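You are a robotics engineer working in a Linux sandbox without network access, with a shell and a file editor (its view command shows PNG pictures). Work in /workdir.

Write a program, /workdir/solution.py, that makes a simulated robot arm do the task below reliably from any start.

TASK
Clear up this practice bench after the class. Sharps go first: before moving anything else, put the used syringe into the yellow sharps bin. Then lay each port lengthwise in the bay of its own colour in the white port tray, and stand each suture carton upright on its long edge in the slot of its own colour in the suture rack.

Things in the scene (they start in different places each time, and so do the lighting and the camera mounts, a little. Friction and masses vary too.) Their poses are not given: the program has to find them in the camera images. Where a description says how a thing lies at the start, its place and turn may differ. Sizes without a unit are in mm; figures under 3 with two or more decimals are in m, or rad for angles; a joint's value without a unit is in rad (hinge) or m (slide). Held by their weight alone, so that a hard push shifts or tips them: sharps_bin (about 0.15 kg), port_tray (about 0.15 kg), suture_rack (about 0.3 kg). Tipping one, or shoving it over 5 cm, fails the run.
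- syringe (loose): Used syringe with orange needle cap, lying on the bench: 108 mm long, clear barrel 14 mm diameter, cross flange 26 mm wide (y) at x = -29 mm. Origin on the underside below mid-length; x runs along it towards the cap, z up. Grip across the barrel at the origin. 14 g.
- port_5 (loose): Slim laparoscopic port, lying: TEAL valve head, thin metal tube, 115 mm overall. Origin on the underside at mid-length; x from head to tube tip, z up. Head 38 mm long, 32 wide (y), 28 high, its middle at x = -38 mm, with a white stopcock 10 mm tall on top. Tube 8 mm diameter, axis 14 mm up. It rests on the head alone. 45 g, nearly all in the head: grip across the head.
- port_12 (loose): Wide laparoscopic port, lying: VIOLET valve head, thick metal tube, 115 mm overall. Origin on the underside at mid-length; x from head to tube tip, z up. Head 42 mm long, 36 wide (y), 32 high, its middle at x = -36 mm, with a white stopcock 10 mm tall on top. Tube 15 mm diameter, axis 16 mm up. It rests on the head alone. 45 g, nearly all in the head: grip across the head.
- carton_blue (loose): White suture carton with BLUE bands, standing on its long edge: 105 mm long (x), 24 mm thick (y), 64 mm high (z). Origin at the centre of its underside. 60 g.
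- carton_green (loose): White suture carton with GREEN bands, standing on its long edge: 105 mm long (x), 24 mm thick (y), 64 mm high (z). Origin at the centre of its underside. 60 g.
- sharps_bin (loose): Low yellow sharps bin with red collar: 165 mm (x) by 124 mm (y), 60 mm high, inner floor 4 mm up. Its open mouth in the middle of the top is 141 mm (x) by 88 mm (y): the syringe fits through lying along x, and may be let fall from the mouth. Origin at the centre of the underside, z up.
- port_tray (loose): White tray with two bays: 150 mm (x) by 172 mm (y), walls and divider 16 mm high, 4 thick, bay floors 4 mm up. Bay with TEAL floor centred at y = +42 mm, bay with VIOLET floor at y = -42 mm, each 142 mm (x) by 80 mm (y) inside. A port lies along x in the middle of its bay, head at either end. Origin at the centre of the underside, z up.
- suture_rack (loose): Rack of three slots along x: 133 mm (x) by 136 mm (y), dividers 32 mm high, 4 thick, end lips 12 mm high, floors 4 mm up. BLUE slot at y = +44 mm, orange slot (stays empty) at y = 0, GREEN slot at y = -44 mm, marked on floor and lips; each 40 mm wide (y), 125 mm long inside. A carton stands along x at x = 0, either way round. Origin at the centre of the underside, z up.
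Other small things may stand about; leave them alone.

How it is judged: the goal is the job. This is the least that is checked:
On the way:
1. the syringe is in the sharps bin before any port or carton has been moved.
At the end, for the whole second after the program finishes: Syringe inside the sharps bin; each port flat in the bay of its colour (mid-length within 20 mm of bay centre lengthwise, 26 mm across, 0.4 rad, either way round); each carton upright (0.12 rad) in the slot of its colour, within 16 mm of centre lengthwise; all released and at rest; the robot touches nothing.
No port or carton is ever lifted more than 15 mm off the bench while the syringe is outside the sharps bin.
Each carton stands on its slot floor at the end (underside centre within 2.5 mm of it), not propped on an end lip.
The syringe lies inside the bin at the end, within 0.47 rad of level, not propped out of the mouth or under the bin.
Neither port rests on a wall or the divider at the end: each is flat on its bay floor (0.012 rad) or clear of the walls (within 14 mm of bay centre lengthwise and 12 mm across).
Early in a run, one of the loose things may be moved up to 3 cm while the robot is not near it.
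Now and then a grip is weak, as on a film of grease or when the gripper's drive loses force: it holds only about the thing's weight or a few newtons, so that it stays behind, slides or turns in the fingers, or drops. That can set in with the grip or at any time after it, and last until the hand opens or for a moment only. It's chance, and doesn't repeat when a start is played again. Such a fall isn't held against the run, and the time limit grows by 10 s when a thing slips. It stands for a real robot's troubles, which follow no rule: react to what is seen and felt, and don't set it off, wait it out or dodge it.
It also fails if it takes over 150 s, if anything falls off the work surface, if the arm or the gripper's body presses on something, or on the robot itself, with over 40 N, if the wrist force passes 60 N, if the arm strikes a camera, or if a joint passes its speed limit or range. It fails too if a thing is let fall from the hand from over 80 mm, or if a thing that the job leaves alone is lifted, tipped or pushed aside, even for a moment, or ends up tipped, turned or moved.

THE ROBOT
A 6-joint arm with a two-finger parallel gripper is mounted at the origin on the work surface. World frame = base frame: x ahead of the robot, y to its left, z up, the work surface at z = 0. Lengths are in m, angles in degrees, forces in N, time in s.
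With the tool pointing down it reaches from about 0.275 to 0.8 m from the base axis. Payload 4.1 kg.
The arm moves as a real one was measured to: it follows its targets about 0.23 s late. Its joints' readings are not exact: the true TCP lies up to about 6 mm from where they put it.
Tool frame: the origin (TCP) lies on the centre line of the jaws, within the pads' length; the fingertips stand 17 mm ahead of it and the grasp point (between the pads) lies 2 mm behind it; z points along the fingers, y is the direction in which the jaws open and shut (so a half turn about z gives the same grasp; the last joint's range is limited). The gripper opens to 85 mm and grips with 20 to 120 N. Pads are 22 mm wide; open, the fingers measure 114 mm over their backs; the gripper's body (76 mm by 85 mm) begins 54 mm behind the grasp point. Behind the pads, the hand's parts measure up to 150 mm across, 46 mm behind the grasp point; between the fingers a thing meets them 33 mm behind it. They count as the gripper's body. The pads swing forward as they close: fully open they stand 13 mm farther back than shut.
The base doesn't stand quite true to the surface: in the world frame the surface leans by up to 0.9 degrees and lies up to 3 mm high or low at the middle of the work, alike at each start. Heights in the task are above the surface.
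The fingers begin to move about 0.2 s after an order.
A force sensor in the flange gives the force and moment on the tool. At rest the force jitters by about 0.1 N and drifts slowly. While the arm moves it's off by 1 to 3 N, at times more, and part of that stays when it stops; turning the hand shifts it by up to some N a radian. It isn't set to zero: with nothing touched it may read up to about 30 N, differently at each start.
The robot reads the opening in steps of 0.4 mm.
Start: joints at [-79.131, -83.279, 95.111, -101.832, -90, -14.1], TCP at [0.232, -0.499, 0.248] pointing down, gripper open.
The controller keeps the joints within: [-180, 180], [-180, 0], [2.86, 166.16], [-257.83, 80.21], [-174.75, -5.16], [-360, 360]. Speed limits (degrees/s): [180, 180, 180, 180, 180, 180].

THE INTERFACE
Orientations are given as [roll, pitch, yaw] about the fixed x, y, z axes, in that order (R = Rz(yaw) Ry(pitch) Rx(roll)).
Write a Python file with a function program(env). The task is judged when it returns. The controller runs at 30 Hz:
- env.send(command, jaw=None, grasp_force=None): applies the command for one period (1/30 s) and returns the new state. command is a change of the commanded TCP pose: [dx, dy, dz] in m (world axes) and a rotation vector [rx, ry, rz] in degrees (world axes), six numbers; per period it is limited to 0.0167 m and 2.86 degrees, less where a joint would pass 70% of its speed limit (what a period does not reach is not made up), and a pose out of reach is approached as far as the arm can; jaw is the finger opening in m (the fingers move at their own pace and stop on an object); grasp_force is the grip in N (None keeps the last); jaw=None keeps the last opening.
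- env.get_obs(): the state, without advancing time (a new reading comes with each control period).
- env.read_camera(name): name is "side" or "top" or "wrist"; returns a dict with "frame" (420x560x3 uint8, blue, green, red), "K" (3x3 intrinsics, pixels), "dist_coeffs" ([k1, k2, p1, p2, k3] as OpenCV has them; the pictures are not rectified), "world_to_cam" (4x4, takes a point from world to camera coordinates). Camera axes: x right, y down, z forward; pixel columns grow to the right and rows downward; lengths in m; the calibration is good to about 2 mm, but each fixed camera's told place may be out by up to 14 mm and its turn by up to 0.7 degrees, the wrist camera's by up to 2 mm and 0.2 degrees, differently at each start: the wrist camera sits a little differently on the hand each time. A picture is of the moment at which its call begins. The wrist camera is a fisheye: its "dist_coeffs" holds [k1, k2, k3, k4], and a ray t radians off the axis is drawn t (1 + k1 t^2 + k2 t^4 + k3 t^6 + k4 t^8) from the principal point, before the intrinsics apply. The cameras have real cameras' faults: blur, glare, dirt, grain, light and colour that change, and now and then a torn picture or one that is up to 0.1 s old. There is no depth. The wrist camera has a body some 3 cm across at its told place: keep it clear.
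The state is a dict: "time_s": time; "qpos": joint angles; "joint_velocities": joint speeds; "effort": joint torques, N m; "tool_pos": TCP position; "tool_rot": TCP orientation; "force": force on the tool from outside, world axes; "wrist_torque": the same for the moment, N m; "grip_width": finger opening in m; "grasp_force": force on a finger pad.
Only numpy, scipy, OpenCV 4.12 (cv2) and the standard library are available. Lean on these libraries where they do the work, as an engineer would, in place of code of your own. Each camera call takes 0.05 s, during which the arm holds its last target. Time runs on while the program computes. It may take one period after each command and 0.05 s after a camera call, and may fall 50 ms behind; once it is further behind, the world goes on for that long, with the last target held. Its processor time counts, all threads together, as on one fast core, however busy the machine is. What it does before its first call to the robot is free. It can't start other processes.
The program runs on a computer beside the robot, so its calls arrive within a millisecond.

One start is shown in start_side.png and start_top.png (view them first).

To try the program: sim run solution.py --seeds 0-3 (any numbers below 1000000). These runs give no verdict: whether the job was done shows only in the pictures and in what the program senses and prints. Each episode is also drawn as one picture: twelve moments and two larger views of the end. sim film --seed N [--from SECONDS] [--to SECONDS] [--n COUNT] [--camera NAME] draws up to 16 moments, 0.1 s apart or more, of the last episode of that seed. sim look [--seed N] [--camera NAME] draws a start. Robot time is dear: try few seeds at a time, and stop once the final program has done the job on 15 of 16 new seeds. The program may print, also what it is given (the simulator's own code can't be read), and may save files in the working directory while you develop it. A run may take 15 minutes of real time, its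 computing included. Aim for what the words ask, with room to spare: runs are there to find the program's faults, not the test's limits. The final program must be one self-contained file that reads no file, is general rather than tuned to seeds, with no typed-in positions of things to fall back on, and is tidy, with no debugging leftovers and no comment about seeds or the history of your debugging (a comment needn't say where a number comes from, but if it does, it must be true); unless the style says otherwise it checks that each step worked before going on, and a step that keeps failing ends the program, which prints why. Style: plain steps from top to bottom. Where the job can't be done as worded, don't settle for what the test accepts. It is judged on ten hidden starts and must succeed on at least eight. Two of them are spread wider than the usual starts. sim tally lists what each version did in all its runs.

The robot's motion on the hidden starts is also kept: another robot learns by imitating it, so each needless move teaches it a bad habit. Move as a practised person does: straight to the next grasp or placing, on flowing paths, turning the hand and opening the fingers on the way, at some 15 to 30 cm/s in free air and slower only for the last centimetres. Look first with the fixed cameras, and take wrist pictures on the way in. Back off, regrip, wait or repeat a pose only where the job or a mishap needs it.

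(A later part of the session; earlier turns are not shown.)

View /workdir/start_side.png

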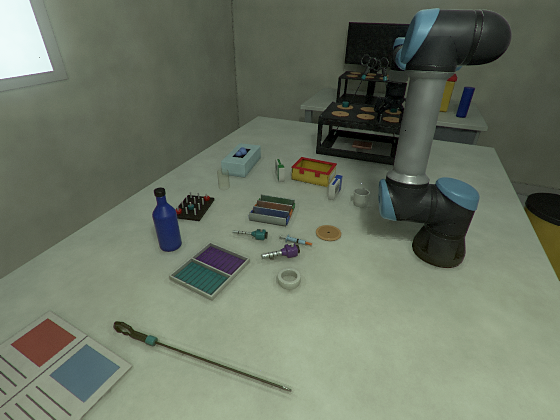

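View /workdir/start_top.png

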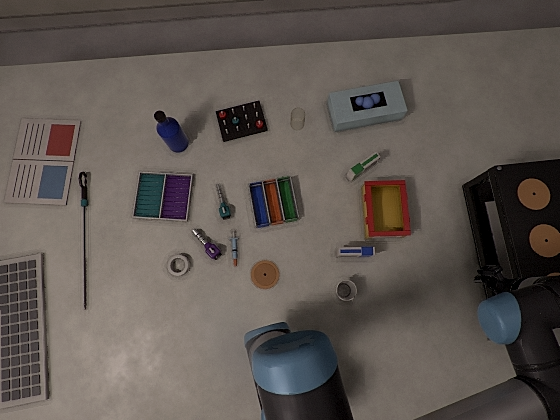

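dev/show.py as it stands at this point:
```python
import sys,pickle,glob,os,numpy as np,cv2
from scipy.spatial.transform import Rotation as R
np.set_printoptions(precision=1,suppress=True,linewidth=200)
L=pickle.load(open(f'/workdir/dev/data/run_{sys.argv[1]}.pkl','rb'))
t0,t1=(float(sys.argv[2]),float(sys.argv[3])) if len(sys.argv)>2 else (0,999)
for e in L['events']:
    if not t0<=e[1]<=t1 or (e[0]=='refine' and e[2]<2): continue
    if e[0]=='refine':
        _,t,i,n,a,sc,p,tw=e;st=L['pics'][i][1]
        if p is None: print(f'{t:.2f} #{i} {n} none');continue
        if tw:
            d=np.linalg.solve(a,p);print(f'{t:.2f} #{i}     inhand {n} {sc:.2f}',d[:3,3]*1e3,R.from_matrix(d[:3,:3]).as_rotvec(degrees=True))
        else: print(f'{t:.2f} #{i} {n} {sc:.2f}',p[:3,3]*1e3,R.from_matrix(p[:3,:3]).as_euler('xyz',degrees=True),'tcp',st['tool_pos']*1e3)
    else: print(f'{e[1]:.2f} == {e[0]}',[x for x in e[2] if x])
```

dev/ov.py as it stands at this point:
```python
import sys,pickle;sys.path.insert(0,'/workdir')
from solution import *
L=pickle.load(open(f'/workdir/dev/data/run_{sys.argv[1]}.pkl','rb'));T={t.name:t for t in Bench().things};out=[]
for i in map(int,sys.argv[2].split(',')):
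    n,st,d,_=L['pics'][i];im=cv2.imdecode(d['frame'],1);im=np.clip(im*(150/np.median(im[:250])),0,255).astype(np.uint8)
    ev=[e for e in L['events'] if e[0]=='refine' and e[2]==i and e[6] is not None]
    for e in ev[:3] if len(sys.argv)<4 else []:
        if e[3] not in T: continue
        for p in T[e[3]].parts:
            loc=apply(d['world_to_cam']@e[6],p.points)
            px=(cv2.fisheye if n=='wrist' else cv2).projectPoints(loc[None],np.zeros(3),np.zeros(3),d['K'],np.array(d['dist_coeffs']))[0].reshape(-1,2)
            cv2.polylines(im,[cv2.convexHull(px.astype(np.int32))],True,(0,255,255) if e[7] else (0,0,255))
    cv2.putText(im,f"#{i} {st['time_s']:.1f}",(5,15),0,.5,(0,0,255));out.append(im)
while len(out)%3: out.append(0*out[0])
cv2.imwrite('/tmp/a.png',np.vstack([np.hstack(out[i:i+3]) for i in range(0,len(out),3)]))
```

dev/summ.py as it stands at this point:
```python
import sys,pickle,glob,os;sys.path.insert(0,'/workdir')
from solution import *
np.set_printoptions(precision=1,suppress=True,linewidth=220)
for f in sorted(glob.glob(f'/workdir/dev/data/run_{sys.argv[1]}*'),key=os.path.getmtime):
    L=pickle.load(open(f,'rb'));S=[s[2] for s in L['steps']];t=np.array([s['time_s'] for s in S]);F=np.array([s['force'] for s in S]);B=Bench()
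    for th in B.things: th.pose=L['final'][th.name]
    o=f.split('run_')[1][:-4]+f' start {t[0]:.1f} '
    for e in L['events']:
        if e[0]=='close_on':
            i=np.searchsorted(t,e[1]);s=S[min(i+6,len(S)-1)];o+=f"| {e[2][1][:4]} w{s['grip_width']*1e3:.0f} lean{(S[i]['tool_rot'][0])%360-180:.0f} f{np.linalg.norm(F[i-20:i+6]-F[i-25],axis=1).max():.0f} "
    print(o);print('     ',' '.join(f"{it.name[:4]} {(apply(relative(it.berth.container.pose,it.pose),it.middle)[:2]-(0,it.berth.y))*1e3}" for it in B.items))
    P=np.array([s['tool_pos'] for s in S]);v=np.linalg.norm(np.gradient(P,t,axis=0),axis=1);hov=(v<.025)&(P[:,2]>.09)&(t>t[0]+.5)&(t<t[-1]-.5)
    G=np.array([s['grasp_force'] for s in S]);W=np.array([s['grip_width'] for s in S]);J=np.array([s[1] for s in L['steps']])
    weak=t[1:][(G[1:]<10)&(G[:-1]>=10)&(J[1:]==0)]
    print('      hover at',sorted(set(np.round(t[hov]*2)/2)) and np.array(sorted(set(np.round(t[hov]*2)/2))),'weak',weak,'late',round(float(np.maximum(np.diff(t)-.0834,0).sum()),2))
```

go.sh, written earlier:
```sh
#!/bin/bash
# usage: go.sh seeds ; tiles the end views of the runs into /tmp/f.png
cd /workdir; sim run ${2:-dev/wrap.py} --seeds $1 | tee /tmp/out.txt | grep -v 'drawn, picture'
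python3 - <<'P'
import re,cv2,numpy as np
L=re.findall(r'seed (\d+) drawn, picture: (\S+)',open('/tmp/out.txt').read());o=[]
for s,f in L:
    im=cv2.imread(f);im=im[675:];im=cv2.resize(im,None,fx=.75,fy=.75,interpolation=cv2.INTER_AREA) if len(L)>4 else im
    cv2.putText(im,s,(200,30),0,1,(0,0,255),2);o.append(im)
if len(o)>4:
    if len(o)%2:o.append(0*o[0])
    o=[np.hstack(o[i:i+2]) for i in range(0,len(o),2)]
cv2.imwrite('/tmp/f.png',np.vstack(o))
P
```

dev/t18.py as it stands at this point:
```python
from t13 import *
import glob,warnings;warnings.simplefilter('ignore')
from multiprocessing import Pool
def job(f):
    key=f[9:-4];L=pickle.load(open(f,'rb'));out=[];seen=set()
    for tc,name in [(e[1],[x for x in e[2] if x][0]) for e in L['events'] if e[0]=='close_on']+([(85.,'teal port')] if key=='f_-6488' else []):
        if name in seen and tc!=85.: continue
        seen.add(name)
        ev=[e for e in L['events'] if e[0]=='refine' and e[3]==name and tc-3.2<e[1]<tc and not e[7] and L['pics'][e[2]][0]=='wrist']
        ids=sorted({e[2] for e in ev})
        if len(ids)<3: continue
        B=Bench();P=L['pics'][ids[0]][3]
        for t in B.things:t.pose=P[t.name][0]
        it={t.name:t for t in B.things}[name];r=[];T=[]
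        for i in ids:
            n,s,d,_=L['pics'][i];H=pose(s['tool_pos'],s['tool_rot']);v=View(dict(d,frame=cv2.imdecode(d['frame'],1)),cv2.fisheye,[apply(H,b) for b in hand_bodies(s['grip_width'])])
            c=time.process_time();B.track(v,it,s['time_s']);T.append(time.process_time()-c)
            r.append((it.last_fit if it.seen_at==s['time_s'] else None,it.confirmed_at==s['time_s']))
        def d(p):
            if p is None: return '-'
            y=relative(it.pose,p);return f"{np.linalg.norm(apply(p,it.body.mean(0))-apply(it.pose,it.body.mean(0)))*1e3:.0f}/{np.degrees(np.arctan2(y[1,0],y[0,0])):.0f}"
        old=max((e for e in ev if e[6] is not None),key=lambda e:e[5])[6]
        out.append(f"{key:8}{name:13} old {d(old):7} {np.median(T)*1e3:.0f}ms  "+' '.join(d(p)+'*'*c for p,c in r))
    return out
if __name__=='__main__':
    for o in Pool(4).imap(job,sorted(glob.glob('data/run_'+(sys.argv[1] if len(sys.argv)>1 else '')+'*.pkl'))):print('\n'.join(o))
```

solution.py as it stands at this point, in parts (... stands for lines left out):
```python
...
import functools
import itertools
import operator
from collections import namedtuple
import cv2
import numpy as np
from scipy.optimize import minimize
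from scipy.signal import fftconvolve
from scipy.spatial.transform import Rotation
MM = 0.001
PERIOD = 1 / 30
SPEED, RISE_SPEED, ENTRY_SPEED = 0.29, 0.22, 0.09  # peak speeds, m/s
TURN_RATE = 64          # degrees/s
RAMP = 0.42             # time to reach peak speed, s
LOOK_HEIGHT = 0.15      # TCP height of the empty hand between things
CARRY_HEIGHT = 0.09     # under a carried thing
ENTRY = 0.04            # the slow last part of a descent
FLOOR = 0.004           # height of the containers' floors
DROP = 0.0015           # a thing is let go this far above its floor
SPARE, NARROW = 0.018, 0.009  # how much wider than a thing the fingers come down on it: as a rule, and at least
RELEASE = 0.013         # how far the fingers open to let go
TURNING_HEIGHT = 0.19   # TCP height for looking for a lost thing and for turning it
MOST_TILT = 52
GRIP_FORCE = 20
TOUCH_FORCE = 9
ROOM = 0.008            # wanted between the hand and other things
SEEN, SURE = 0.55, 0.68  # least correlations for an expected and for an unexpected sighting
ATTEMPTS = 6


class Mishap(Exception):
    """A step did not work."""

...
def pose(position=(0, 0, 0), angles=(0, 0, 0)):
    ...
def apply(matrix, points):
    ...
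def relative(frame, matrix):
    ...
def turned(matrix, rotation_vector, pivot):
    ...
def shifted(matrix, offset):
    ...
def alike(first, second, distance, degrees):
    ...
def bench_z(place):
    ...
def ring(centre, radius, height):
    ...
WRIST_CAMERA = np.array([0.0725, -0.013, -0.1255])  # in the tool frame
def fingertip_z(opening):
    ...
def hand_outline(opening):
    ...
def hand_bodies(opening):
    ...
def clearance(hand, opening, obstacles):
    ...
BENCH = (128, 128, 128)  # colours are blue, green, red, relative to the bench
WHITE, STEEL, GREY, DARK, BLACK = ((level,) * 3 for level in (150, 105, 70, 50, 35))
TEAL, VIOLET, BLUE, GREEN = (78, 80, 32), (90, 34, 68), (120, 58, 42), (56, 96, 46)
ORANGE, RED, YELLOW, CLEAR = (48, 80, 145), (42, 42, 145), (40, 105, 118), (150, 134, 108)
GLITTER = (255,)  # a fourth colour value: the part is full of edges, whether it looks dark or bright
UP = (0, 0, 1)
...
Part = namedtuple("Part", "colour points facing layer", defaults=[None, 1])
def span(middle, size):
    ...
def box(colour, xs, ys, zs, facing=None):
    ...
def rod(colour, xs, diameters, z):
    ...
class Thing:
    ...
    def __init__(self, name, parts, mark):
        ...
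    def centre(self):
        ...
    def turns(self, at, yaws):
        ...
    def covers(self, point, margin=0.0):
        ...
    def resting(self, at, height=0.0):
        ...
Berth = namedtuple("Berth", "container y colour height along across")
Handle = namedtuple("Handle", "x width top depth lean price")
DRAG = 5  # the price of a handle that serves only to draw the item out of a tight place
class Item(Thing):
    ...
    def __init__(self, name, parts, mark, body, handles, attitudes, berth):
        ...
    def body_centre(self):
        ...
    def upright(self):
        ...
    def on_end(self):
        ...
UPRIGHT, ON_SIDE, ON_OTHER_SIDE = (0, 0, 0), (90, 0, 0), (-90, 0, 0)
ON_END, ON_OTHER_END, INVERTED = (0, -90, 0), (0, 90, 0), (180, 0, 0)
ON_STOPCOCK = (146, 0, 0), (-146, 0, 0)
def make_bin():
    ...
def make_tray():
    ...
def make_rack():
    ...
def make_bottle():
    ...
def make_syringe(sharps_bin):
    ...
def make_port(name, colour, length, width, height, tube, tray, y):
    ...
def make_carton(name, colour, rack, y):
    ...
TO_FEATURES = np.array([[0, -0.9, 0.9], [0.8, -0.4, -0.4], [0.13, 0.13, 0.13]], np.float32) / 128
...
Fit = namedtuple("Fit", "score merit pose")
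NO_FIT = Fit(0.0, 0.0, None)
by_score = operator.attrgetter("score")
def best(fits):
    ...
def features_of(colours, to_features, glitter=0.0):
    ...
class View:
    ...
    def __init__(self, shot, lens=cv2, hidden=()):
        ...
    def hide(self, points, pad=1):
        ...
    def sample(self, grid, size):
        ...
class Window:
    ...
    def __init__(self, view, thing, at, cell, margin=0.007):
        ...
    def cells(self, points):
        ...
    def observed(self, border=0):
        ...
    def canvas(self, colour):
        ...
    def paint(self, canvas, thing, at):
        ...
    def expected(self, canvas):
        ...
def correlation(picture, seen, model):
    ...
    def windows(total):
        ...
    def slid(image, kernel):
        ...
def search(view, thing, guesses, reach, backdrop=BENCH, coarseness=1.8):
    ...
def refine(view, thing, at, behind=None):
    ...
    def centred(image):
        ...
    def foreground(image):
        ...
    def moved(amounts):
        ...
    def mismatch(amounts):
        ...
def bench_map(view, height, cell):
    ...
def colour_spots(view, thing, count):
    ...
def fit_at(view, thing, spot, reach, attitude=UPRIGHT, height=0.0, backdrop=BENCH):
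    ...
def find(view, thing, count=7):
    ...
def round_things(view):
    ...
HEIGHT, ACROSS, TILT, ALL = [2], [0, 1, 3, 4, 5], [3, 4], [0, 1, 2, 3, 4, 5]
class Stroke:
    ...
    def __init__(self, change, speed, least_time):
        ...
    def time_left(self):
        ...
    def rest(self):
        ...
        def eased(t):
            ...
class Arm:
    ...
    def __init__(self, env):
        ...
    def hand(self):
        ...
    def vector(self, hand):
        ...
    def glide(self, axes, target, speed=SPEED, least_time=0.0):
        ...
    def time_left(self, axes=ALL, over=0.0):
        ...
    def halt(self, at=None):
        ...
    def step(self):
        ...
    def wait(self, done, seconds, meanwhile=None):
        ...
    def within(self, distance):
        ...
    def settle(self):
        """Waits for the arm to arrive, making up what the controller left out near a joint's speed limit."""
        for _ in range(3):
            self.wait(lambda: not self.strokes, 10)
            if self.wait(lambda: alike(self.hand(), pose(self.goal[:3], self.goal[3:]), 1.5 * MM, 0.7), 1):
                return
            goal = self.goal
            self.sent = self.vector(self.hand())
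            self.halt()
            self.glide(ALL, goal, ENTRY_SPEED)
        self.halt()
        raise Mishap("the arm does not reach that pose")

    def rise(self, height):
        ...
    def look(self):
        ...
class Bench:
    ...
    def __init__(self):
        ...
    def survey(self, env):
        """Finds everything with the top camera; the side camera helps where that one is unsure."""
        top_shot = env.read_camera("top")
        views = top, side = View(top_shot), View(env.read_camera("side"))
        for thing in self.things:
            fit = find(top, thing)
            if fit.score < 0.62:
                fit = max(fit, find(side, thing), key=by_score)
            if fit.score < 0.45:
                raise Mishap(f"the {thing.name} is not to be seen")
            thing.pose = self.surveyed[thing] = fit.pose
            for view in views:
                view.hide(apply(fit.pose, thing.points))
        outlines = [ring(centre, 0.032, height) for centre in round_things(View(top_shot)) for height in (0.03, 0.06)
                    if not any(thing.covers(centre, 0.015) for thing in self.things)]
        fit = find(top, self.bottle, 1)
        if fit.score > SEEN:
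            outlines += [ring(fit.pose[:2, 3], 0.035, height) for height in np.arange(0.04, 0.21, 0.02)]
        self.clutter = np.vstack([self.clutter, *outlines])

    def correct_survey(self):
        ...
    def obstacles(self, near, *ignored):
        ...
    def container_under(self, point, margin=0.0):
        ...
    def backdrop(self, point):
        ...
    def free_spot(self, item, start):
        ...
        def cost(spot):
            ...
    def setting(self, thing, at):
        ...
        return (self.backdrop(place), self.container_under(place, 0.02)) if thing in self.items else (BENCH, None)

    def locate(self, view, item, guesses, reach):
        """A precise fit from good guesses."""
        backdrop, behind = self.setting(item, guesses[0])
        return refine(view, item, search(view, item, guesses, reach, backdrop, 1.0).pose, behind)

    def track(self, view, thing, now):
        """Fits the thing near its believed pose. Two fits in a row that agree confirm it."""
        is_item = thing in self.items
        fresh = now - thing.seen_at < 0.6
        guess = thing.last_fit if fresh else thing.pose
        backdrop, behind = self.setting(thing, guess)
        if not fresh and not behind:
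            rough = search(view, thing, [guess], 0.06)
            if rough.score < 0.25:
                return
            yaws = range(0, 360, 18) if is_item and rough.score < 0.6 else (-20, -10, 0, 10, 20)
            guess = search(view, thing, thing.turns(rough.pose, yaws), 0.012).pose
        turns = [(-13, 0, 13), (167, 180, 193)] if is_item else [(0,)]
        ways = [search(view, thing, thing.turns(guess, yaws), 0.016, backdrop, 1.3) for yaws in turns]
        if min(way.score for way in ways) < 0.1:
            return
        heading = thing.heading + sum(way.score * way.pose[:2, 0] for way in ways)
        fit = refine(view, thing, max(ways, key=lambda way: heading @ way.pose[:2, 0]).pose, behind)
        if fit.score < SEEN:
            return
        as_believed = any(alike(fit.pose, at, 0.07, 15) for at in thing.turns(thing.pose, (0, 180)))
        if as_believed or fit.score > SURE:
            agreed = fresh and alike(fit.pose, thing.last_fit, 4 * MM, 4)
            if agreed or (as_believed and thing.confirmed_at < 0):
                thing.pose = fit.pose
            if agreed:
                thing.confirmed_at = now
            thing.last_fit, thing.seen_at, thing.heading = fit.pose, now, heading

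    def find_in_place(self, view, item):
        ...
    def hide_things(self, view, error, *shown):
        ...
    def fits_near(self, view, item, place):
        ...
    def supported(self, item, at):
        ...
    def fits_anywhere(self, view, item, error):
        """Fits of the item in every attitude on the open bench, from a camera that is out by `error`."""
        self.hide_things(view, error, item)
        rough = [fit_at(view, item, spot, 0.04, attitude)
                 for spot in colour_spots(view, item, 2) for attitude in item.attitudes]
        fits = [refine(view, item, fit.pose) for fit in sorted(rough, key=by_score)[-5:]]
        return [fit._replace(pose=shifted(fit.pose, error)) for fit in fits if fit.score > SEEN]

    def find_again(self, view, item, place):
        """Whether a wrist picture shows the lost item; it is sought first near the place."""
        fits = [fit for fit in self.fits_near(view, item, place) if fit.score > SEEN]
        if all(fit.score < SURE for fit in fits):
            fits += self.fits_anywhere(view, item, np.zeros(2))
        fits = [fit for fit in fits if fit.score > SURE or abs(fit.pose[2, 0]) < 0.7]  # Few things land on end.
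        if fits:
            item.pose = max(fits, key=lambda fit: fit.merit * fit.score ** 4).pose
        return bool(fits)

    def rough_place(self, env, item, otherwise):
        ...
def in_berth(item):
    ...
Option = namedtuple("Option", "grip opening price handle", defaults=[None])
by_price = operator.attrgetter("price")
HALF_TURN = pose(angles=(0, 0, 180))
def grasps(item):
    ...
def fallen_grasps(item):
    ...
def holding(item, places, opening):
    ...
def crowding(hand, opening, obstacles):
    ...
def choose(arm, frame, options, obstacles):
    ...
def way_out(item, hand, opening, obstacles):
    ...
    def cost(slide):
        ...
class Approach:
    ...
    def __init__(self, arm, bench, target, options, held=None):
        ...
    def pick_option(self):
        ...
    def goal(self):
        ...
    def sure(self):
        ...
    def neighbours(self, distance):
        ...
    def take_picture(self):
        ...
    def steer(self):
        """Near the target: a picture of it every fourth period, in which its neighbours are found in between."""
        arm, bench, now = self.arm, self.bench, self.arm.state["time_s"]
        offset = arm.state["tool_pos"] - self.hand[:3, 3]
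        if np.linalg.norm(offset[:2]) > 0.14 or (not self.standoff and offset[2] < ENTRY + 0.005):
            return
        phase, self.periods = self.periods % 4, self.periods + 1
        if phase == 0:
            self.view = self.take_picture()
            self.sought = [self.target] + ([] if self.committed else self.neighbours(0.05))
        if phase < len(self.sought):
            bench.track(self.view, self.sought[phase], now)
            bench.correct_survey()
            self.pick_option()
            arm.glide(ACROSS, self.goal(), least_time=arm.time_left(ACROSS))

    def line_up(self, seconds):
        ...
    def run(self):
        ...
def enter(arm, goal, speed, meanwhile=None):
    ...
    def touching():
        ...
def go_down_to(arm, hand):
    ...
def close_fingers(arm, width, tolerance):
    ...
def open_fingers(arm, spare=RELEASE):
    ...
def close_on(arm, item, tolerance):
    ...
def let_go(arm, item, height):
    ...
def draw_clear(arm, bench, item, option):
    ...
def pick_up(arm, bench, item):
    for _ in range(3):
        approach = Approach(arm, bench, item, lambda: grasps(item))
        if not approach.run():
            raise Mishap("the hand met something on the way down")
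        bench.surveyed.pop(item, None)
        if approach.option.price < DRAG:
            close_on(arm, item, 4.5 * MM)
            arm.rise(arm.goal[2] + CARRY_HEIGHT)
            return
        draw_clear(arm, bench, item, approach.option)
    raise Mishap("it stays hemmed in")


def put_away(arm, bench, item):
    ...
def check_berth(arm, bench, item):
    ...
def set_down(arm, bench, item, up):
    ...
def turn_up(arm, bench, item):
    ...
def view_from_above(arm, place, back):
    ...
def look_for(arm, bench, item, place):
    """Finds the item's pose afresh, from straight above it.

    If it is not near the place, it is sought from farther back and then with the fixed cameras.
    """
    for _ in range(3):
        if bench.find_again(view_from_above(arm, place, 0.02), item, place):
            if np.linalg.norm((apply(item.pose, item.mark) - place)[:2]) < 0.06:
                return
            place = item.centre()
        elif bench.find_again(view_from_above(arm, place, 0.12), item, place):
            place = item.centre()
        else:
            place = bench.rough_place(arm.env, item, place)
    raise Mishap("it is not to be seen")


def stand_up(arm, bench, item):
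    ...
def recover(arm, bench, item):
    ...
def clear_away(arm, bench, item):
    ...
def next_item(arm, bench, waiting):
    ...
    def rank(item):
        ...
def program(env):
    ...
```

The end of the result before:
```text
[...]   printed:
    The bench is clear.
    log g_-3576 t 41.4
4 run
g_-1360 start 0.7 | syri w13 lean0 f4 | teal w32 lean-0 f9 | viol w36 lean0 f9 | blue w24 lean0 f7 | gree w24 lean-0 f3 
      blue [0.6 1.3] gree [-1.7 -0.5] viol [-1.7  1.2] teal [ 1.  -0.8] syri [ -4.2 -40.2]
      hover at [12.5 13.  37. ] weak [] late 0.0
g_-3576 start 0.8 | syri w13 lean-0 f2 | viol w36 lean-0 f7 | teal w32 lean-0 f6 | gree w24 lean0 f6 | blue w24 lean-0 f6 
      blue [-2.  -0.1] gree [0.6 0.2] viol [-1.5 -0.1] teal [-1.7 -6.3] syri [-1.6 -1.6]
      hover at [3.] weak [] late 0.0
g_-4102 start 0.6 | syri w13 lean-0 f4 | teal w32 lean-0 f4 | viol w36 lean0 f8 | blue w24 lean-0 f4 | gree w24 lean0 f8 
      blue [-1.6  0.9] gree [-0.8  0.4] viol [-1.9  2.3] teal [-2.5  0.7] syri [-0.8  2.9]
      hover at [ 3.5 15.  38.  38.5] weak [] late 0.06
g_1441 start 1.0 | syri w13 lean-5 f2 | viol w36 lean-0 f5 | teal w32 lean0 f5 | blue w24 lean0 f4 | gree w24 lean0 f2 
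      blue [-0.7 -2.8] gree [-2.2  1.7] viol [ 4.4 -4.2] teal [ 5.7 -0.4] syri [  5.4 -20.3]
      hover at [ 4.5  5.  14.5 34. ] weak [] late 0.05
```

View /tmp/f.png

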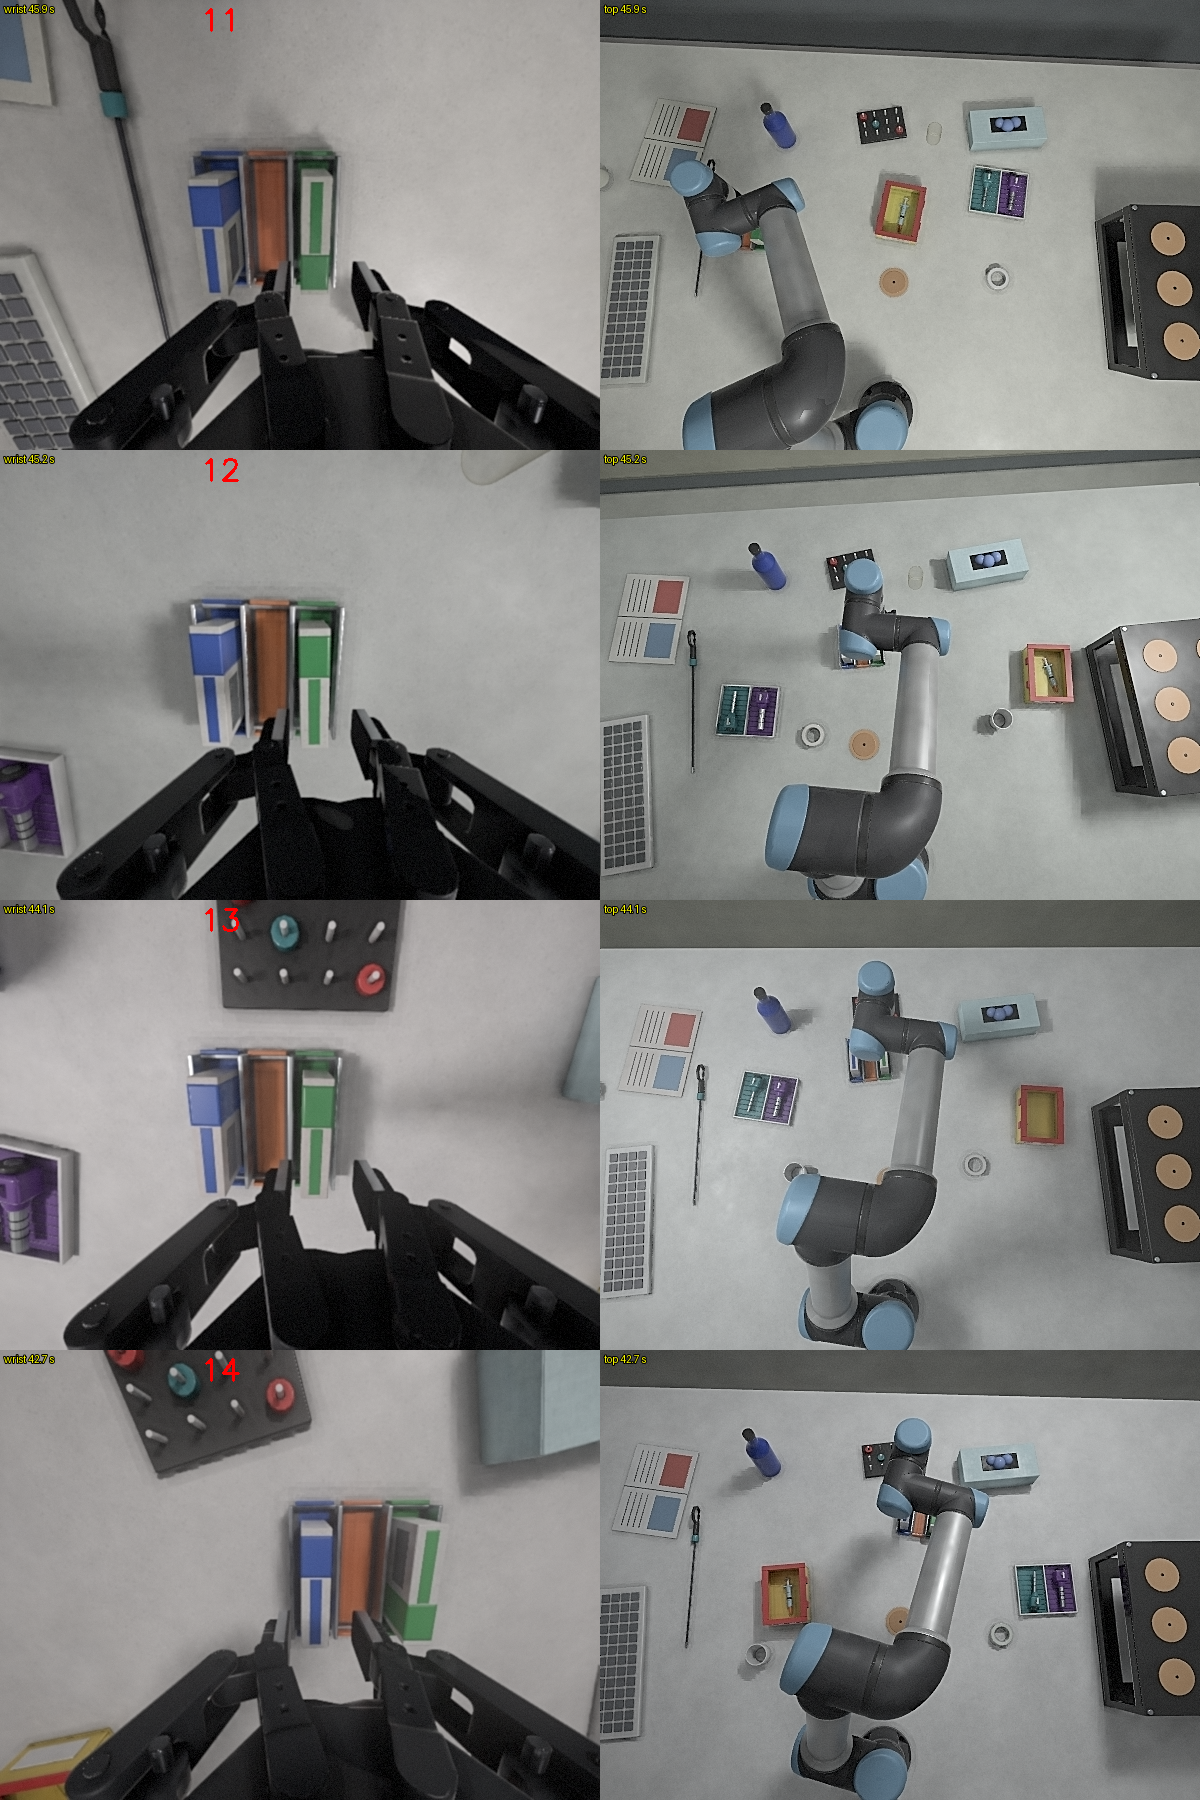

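```bash
cd /workdir && python3 dev/show.py g_-1360 7 14 | cut -c1-110; python3 dev/show.py g_1441 3 12 | cut -c1-110; sim film --seed 13 --from 8.2 --to 9.7 --n 8 --camera wrist
```

```text
7.99 #10 sharps bin 0.87 [ 538.5 -440.3    8.9] [  0.    0.  175.6] tcp [ 521.6 -297.3  115.8]
8.18 #11 sharps bin 0.86 [ 539.4 -439.7    8.9] [  0.    0.  174.7] tcp [ 527.2 -345.   115.7]
8.36 #12 sharps bin 0.93 [ 539.  -439.4    8.9] [  0.    0.  175.3] tcp [ 532.  -385.6  115.6]
8.54 #13 sharps bin 0.93 [ 539.  -439.6    8.9] [  0.    0.  175.3] tcp [ 536.  -416.9  113.5]
9.43 == enter []
10.12 == let_go ['syringe']
10.12 #14 syringe 0.81 [ 546.4 -399.9   13. ] [ 0.   0.  -8.5] tcp [ 539.  -439.6   85.2]
10.12 == check_berth ['syringe']
11.78 #15 teal port 0.59 [436.5  16.9   6.5] [   0.     0.  -178.6] tcp [ 494.6 -104.5  150.3]
11.86 #15 violet port 0.72 [538.8 153.4   7.5] [ 0.   0.  97.6] tcp [ 494.6 -104.5  150.3]
11.96 #16 teal port 0.60 [435.1  23.4   6.5] [  0.    0.  175.6] tcp [487.9 -57.3 150.2]
12.14 #17 teal port 0.60 [434.5  17.3   6.5] [   0.     0.  -172.3] tcp [482.1 -19.7 150.1]
12.32 #18 teal port 0.60 [434.5  22.5   6.5] [   0.     0.  -179.7] tcp [477.6   5.2 150.1]
12.51 #19 teal port 0.62 [434.2  24.4   6.5] [  0.    0.  178.3] tcp [474.8  16.3 150. ]
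12.59 #19 violet port 0.70 [533.5 158.7   7.5] [  0.    0.  106.2] tcp [474.8  16.3 150. ]
12.69 #20 teal port 0.64 [434.1  25.    6.5] [  0.    0.  178.1] tcp [473.6  20.2 150. ]
12.88 #21 teal port 0.65 [434.1  25.    6.5] [  0.    0.  177.4] tcp [473.1  21.9 149. ]
13.06 #22 teal port 0.65 [435.1  25.    6.5] [  0.    0.  177.2] tcp [472.9  23.1 140.8]
13.24 #23 teal port 0.63 [434.4  24.8   6.5] [  0.    0.  177.8] tcp [473.   23.3 122.1]
13.43 #24 teal port 0.64 [434.3  23.4   6.5] [   0.     0.  -179.8] tcp [473.3  23.1  98.9]
3.76 #2 syringe 0.78 [582.8 235.5   6.8] [   0.     0.  -120.7] tcp [531.7 117.6 167.2]
3.84 #2 suture rack 0.91 [629.8  77.1   8.4] [0.  0.  0.4] tcp [531.7 117.6 167.2]
3.88 #2 teal port none
3.94 #3 syringe 0.75 [587.  235.5   6.8] [   0.     0.  -125.5] tcp [552.2 160.9 161.5]
4.03 #3 suture rack 0.89 [630.3  76.    8.4] [0.  0.  0.7] tcp [552.2 160.9 161.5]
4.06 #3 teal port none
4.12 #4 syringe 0.78 [587.2 235.3   6.8] [   0.     0.  -126.2] tcp [568.5 196.3 156.5]
4.21 #4 teal port none
4.31 #5 syringe 0.79 [587.3 235.2   6.8] [   0.     0.  -126.1] tcp [579.1 220.8 152.5]
4.39 #5 teal port none
4.49 #6 syringe 0.79 [587.3 235.6   6.8] [   0.     0.  -126.2] tcp [585.2 231.3 150.6]
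4.58 #6 teal port none
4.67 #7 syringe 0.78 [588.  236.1   6.8] [   0.     0.  -126.4] tcp [589.  232.8 150.1]
4.76 #7 teal port 0.82 [581.3 322.7   8. ] [ 0.  0. 51.] tcp [589.  232.8 150.1]
4.86 #8 syringe 0.78 [588.  235.8   6.8] [   0.     0.  -126.5] tcp [590.5 232.8 150. ]
4.94 #8 teal port 0.83 [581.1 322.5   8. ] [ 0.   0.  50.8] tcp [590.5 232.8 150. ]
5.04 #9 syringe 0.78 [587.5 236.    6.8] [   0.     0.  -126.2] tcp [591.1 233.1 150. ]
5.22 #10 syringe 0.78 [587.6 235.8   6.8] [   0.     0.  -126.3] tcp [591.5 233.2 149.6]
5.41 #11 syringe 0.78 [587.6 235.8   6.8] [   0.     0.  -126.4] tcp [591.4 233.3 144.1]
5.59 #12 syringe 0.79 [587.7 235.9   6.8] [   0.     0.  -126.2] tcp [591.5 233.4 128. ]
5.78 #13 syringe 0.81 [587.1 235.4   6.8] [   0.     0.  -126.2] tcp [591.5 233.3 104. ]
5.96 #14 syringe 0.82 [586.8 235.4   6.8] [   0.     0.  -126.2] tcp [591.4 233.2  81.8]
6.71 == enter []
7.08 == close_on ['syringe']
9.97 #15 sharps bin 0.72 [ 487.5 -468.2    8.6] [ 0.   0.  -4.1] tcp [ 504.9 -328.6  117.2]
10.16 #16 sharps bin 0.73 [ 485.8 -467.3    8.6] [ 0.   0.  -4.1] tcp [ 497.5 -376.   117.1]
10.34 #17 sharps bin 0.76 [ 485.2 -468.5    8.6] [ 0.   0.  -4.5] tcp [ 492.  -416.3  117.1]
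10.53 #18 sharps bin 0.80 [ 485.5 -468.1    8.6] [ 0.   0.  -5.7] tcp [ 488.3 -446.7  115.1]
11.41 == enter []
picture: /workdir/pics/part_3_13.png
```

View /workdir/pics/part_3_13.png

```bash
cd /workdir && sim film --seed 13 --from 9.5 --to 10.7 --n 12 --camera wrist; python3 dev/ov.py g_-1360 15,17,19,21,23,24
```

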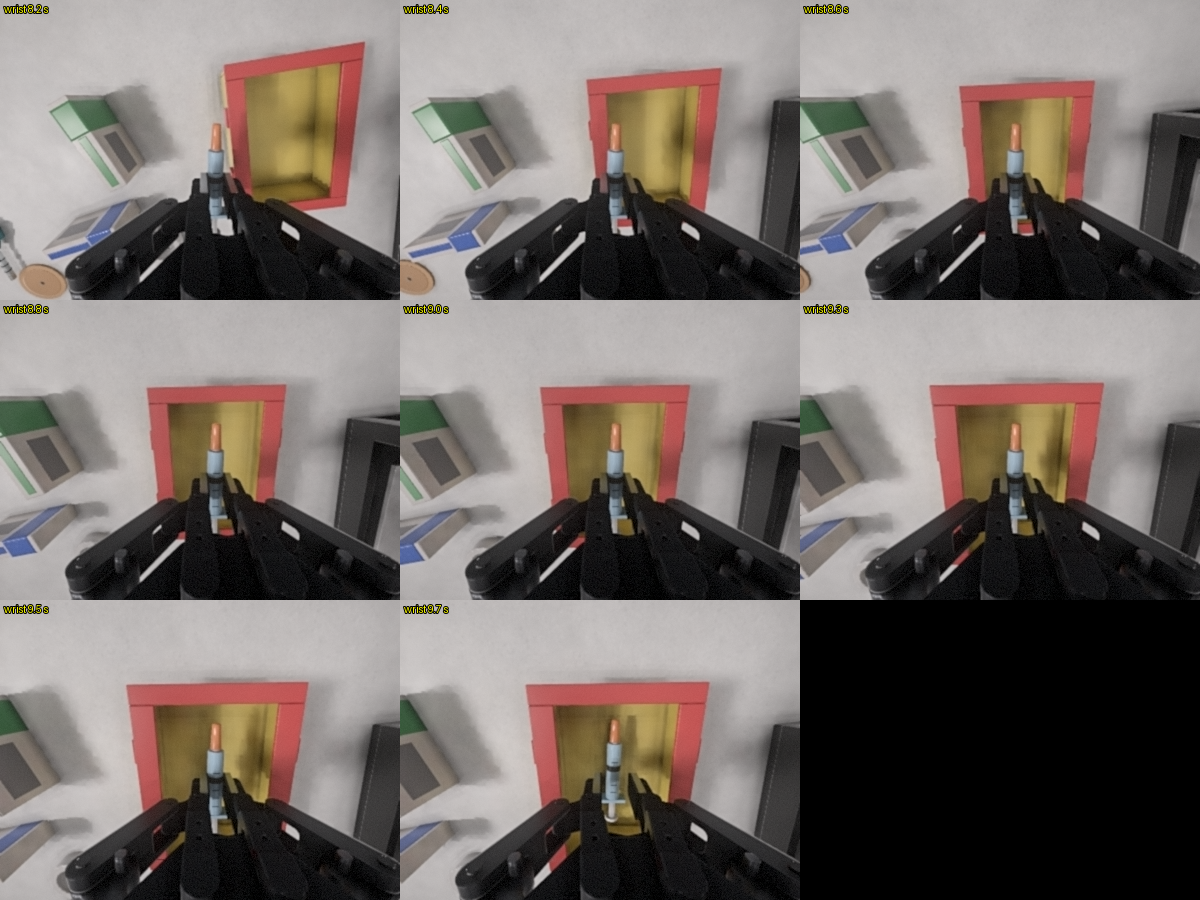

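```text
picture: /workdir/pics/part_4_13.png
```

View /workdir/pics/part_4_13.png

View /tmp/a.png

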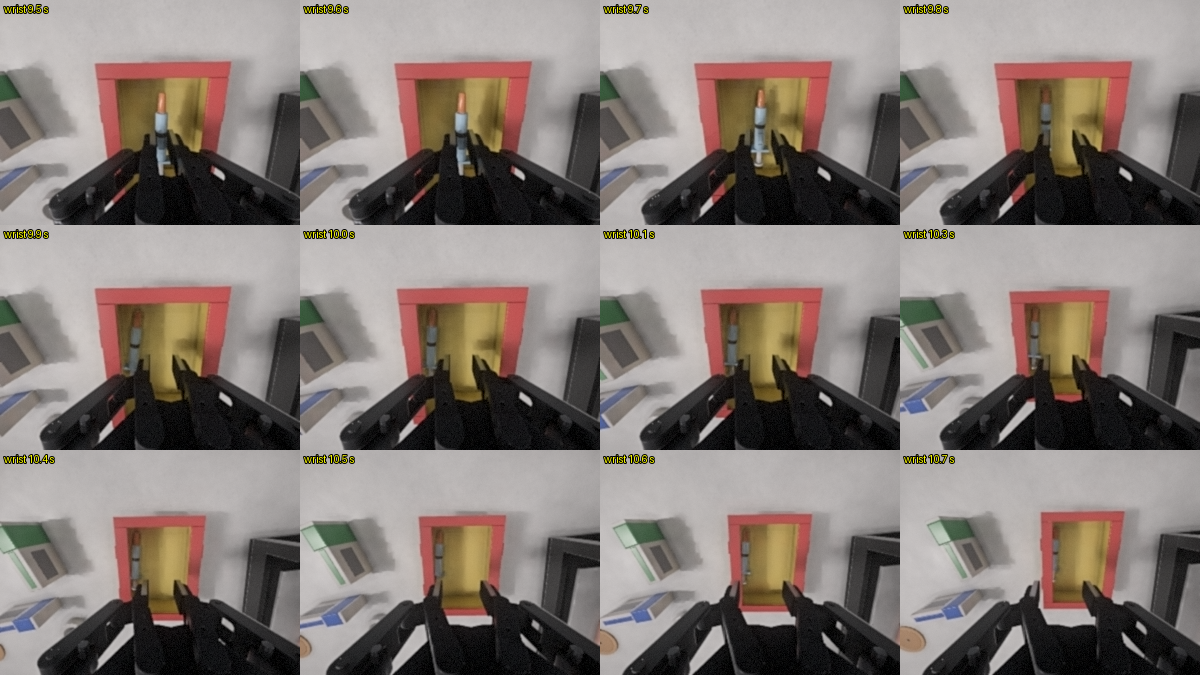

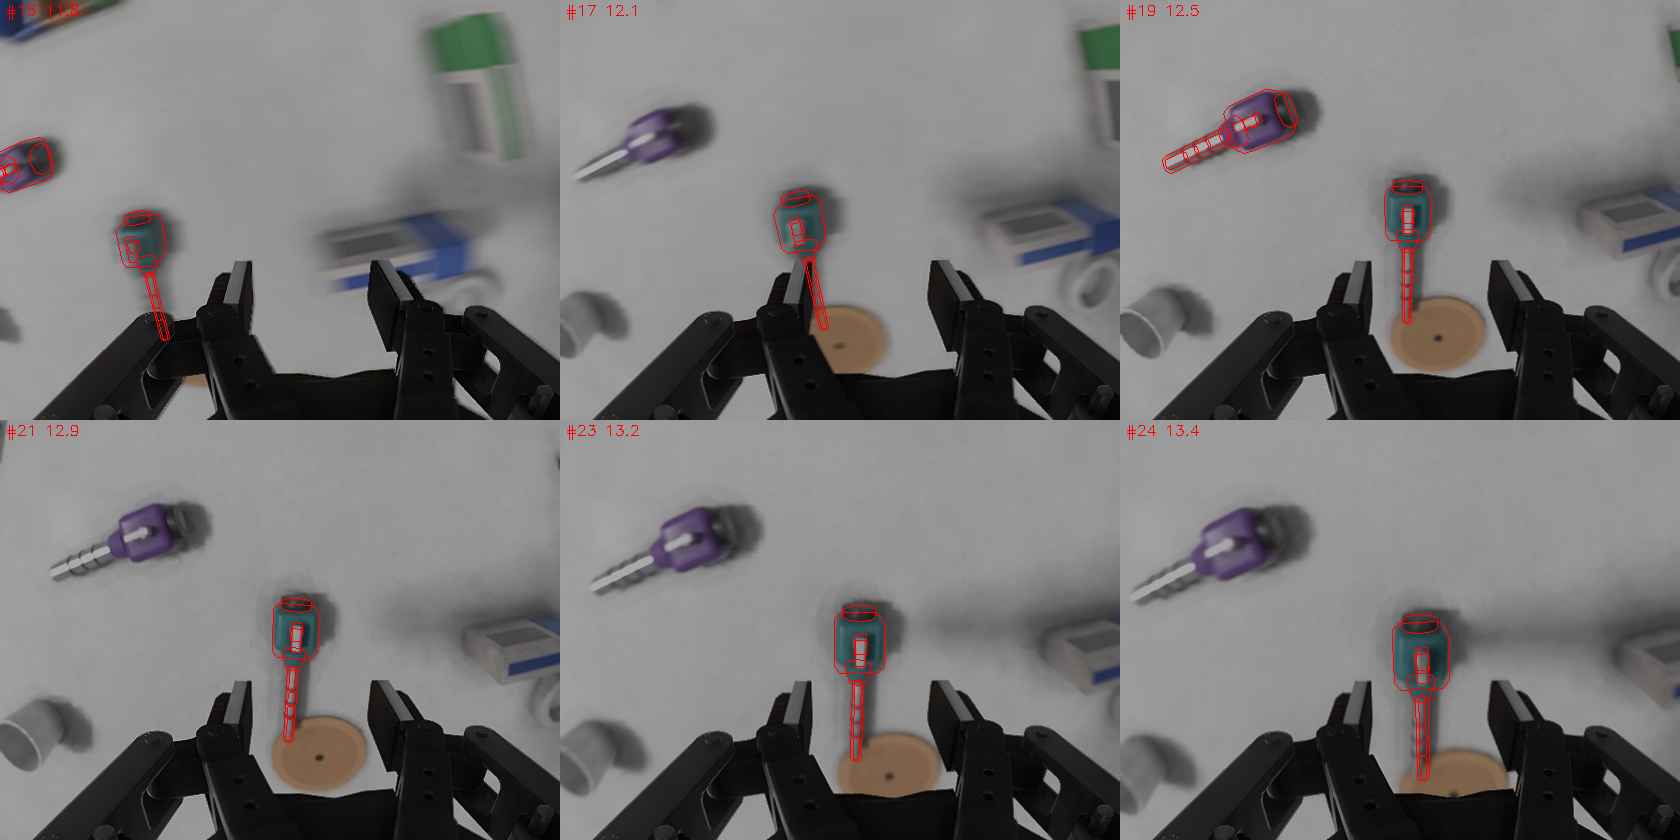

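```bash
cd /workdir && cat > /tmp/e.py <<'E'
exec(open('dev/ed.py').read())
rep('''SEEN, SURE = 0.55, 0.68  # least correlations for an expected and for an unexpected sighting''','''FAINT, SEEN, SURE = 0.45, 0.55, 0.68  # least correlations: for want of better, as a rule, and for a surprise''')
rep("def track(self, view, thing, now):","def track(self, view, thing, now, least):")
rep('''        if fit.score < SEEN:
            return
        as_believed''','''        if fit.score < least:
            return
        as_believed''')
rep("if fit.score < 0.45:","if fit.score < FAINT:")
rep("            bench.track(self.view, self.sought[phase], now)\n","""            at_rest = not self.committed and arm.within(5 * MM)
            bench.track(self.view, self.sought[phase], now, FAINT if at_rest else SEEN)
""")
rep("def find_again(self, view, item, place):","def find_again(self, view, item, place, least):")
rep("self.fits_near(view, item, place) if fit.score > SEEN]","self.fits_near(view, item, place) if fit.score > least]")
rep('''    for _ in range(3):
        if bench.find_again(view_from_above(arm, place, 0.02), item, place):''','''    for least in (SEEN, SEEN, FAINT):
        if bench.find_again(view_from_above(arm, place, 0.02), item, place, least):''')
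rep("view_from_above(arm, place, 0.12), item, place):","view_from_above(arm, place, 0.12), item, place, SEEN):")
save()
E
python3 /tmp/e.py; sed -i "s/B.track(v,it,s\['time_s'\])/B.track(v,it,s['time_s'],SEEN)/" dev/t18.py
echo '{"tag":"h","inject":"inj2.py","drops":{"teal port":0.95,"blue carton":0.95,"syringe":0.9}}' > dev/cfg.json; dev/go.sh 12,14; python3 dev/summ.py h
```

View /tmp/f.png

```text
seed 12: ran (114.71 s, 12.99 s of it while the program computed)
  peaks (forces smoothed over 0.04 s; joint_speed as a share of its limit): {'wrist_N': 9.13, 'joint_speed': 0.56}
  printed:
    drop syringe 10.1
    10.8 s, syringe: it slipped out of the fingers.
    16.1 s, syringe: there is no room for the hand.
    drop teal port 41.9
    42.5 s, teal port: it slipped out of the fingers.
    drop blue carton 78.9
    79.5 s, blue carton: it slipped out of the fingers.
    85.4 s, blue carton: the fingers closed to 31 mm instead of 24.
    92.5 s, blue carton: the fingers closed to 31 mm instead of 24.
    99.1 s, blue carton: the fingers closed to 31 mm instead of 24.
    105.7 s, blue carton: the fingers closed to 30 mm instead of 24.
    113.2 s, blue carton: the wrist camera does not find the blue carton.
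    Stopped: the blue carton could not be put away in 6 attempts.
    log h_1441 t 113.2
seed 14: ran (85.15 s, 2.78 s of it while the program computed)
  peaks (forces smoothed over 0.04 s; joint_speed as a share of its limit): {'wrist_N': 20.13, 'joint_speed': 0.45}
  printed:
    drop syringe 7.1
    7.8 s, syringe: it slipped out of the fingers.
    drop teal port 31.0
    31.6 s, green carton: it slipped out of the fingers.
    The bench is clear.
    log h_-3576 t 83.8
2 run
h_-3576 start 0.6 | syri w13 lean-0 f3 | viol w36 lean-0 f6 | teal w32 lean-0 f9 | gree w24 lean0 f6 | gree w63 lean-0 f7 | gree w63 lean-0 f10 | gree w24 lean0 f3 | gree w24 lean0 f4 | blue w24 lean-0 f6 
      blue [-2.2  0.4] gree [-2.4  3. ] viol [-2.6  1.5] teal [-2.7 -3. ] syri [ -3.  -25.1]
      hover at [ 2.5  3.   8.5  9.   9.5 20.5 32.  33.  33.5 34.5 35.5 36.  36.5 37.  40.5 41.  41.5 42.  42.5 43.5 44.  45.5 46.  47.  47.5 48.  48.5 49.  49.5 50.  53.5 54.  54.5 55.  56.5 57.  58.5 59.  61.  62.5 63.  64.  64.5
 65.  65.5 66.  69.5 70.  78. ] weak [] late 2.27
h_1441 start 1.0 | syri w13 lean0 f3 | syri w13 lean0 f2 | viol w36 lean-0 f5 | teal w32 lean0 f5 | teal w40 lean-0 f3 | teal w33 lean0 f9 | teal w32 lean-0 f5 | blue w24 lean0 f5 
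      blue [-5.5 25.9] gree [ -47.3 -260.6] viol [ 2.8 -2.8] teal [ 3.1 -5.3] syri [-2.6 -4.7]
      hover at [  4.5   5.    5.5  11.5  12.5  13.5  14.   15.   15.5  16.   16.5  17.   17.5  18.   19.   30.5  43.5  44.5  45.5  46.   46.5  47.   52.5  57.   58.5  62.   62.5  63.   63.5  64.   67.   67.5  68.   79.5  80.   80.5
  82.5  83.   87.   87.5  90.   90.5  94.5  96.5  97.  101.  103.  103.5 107.5 109.5 110.  110.5 111.  111.5 112.  112.5] weak [] late 12.42
```

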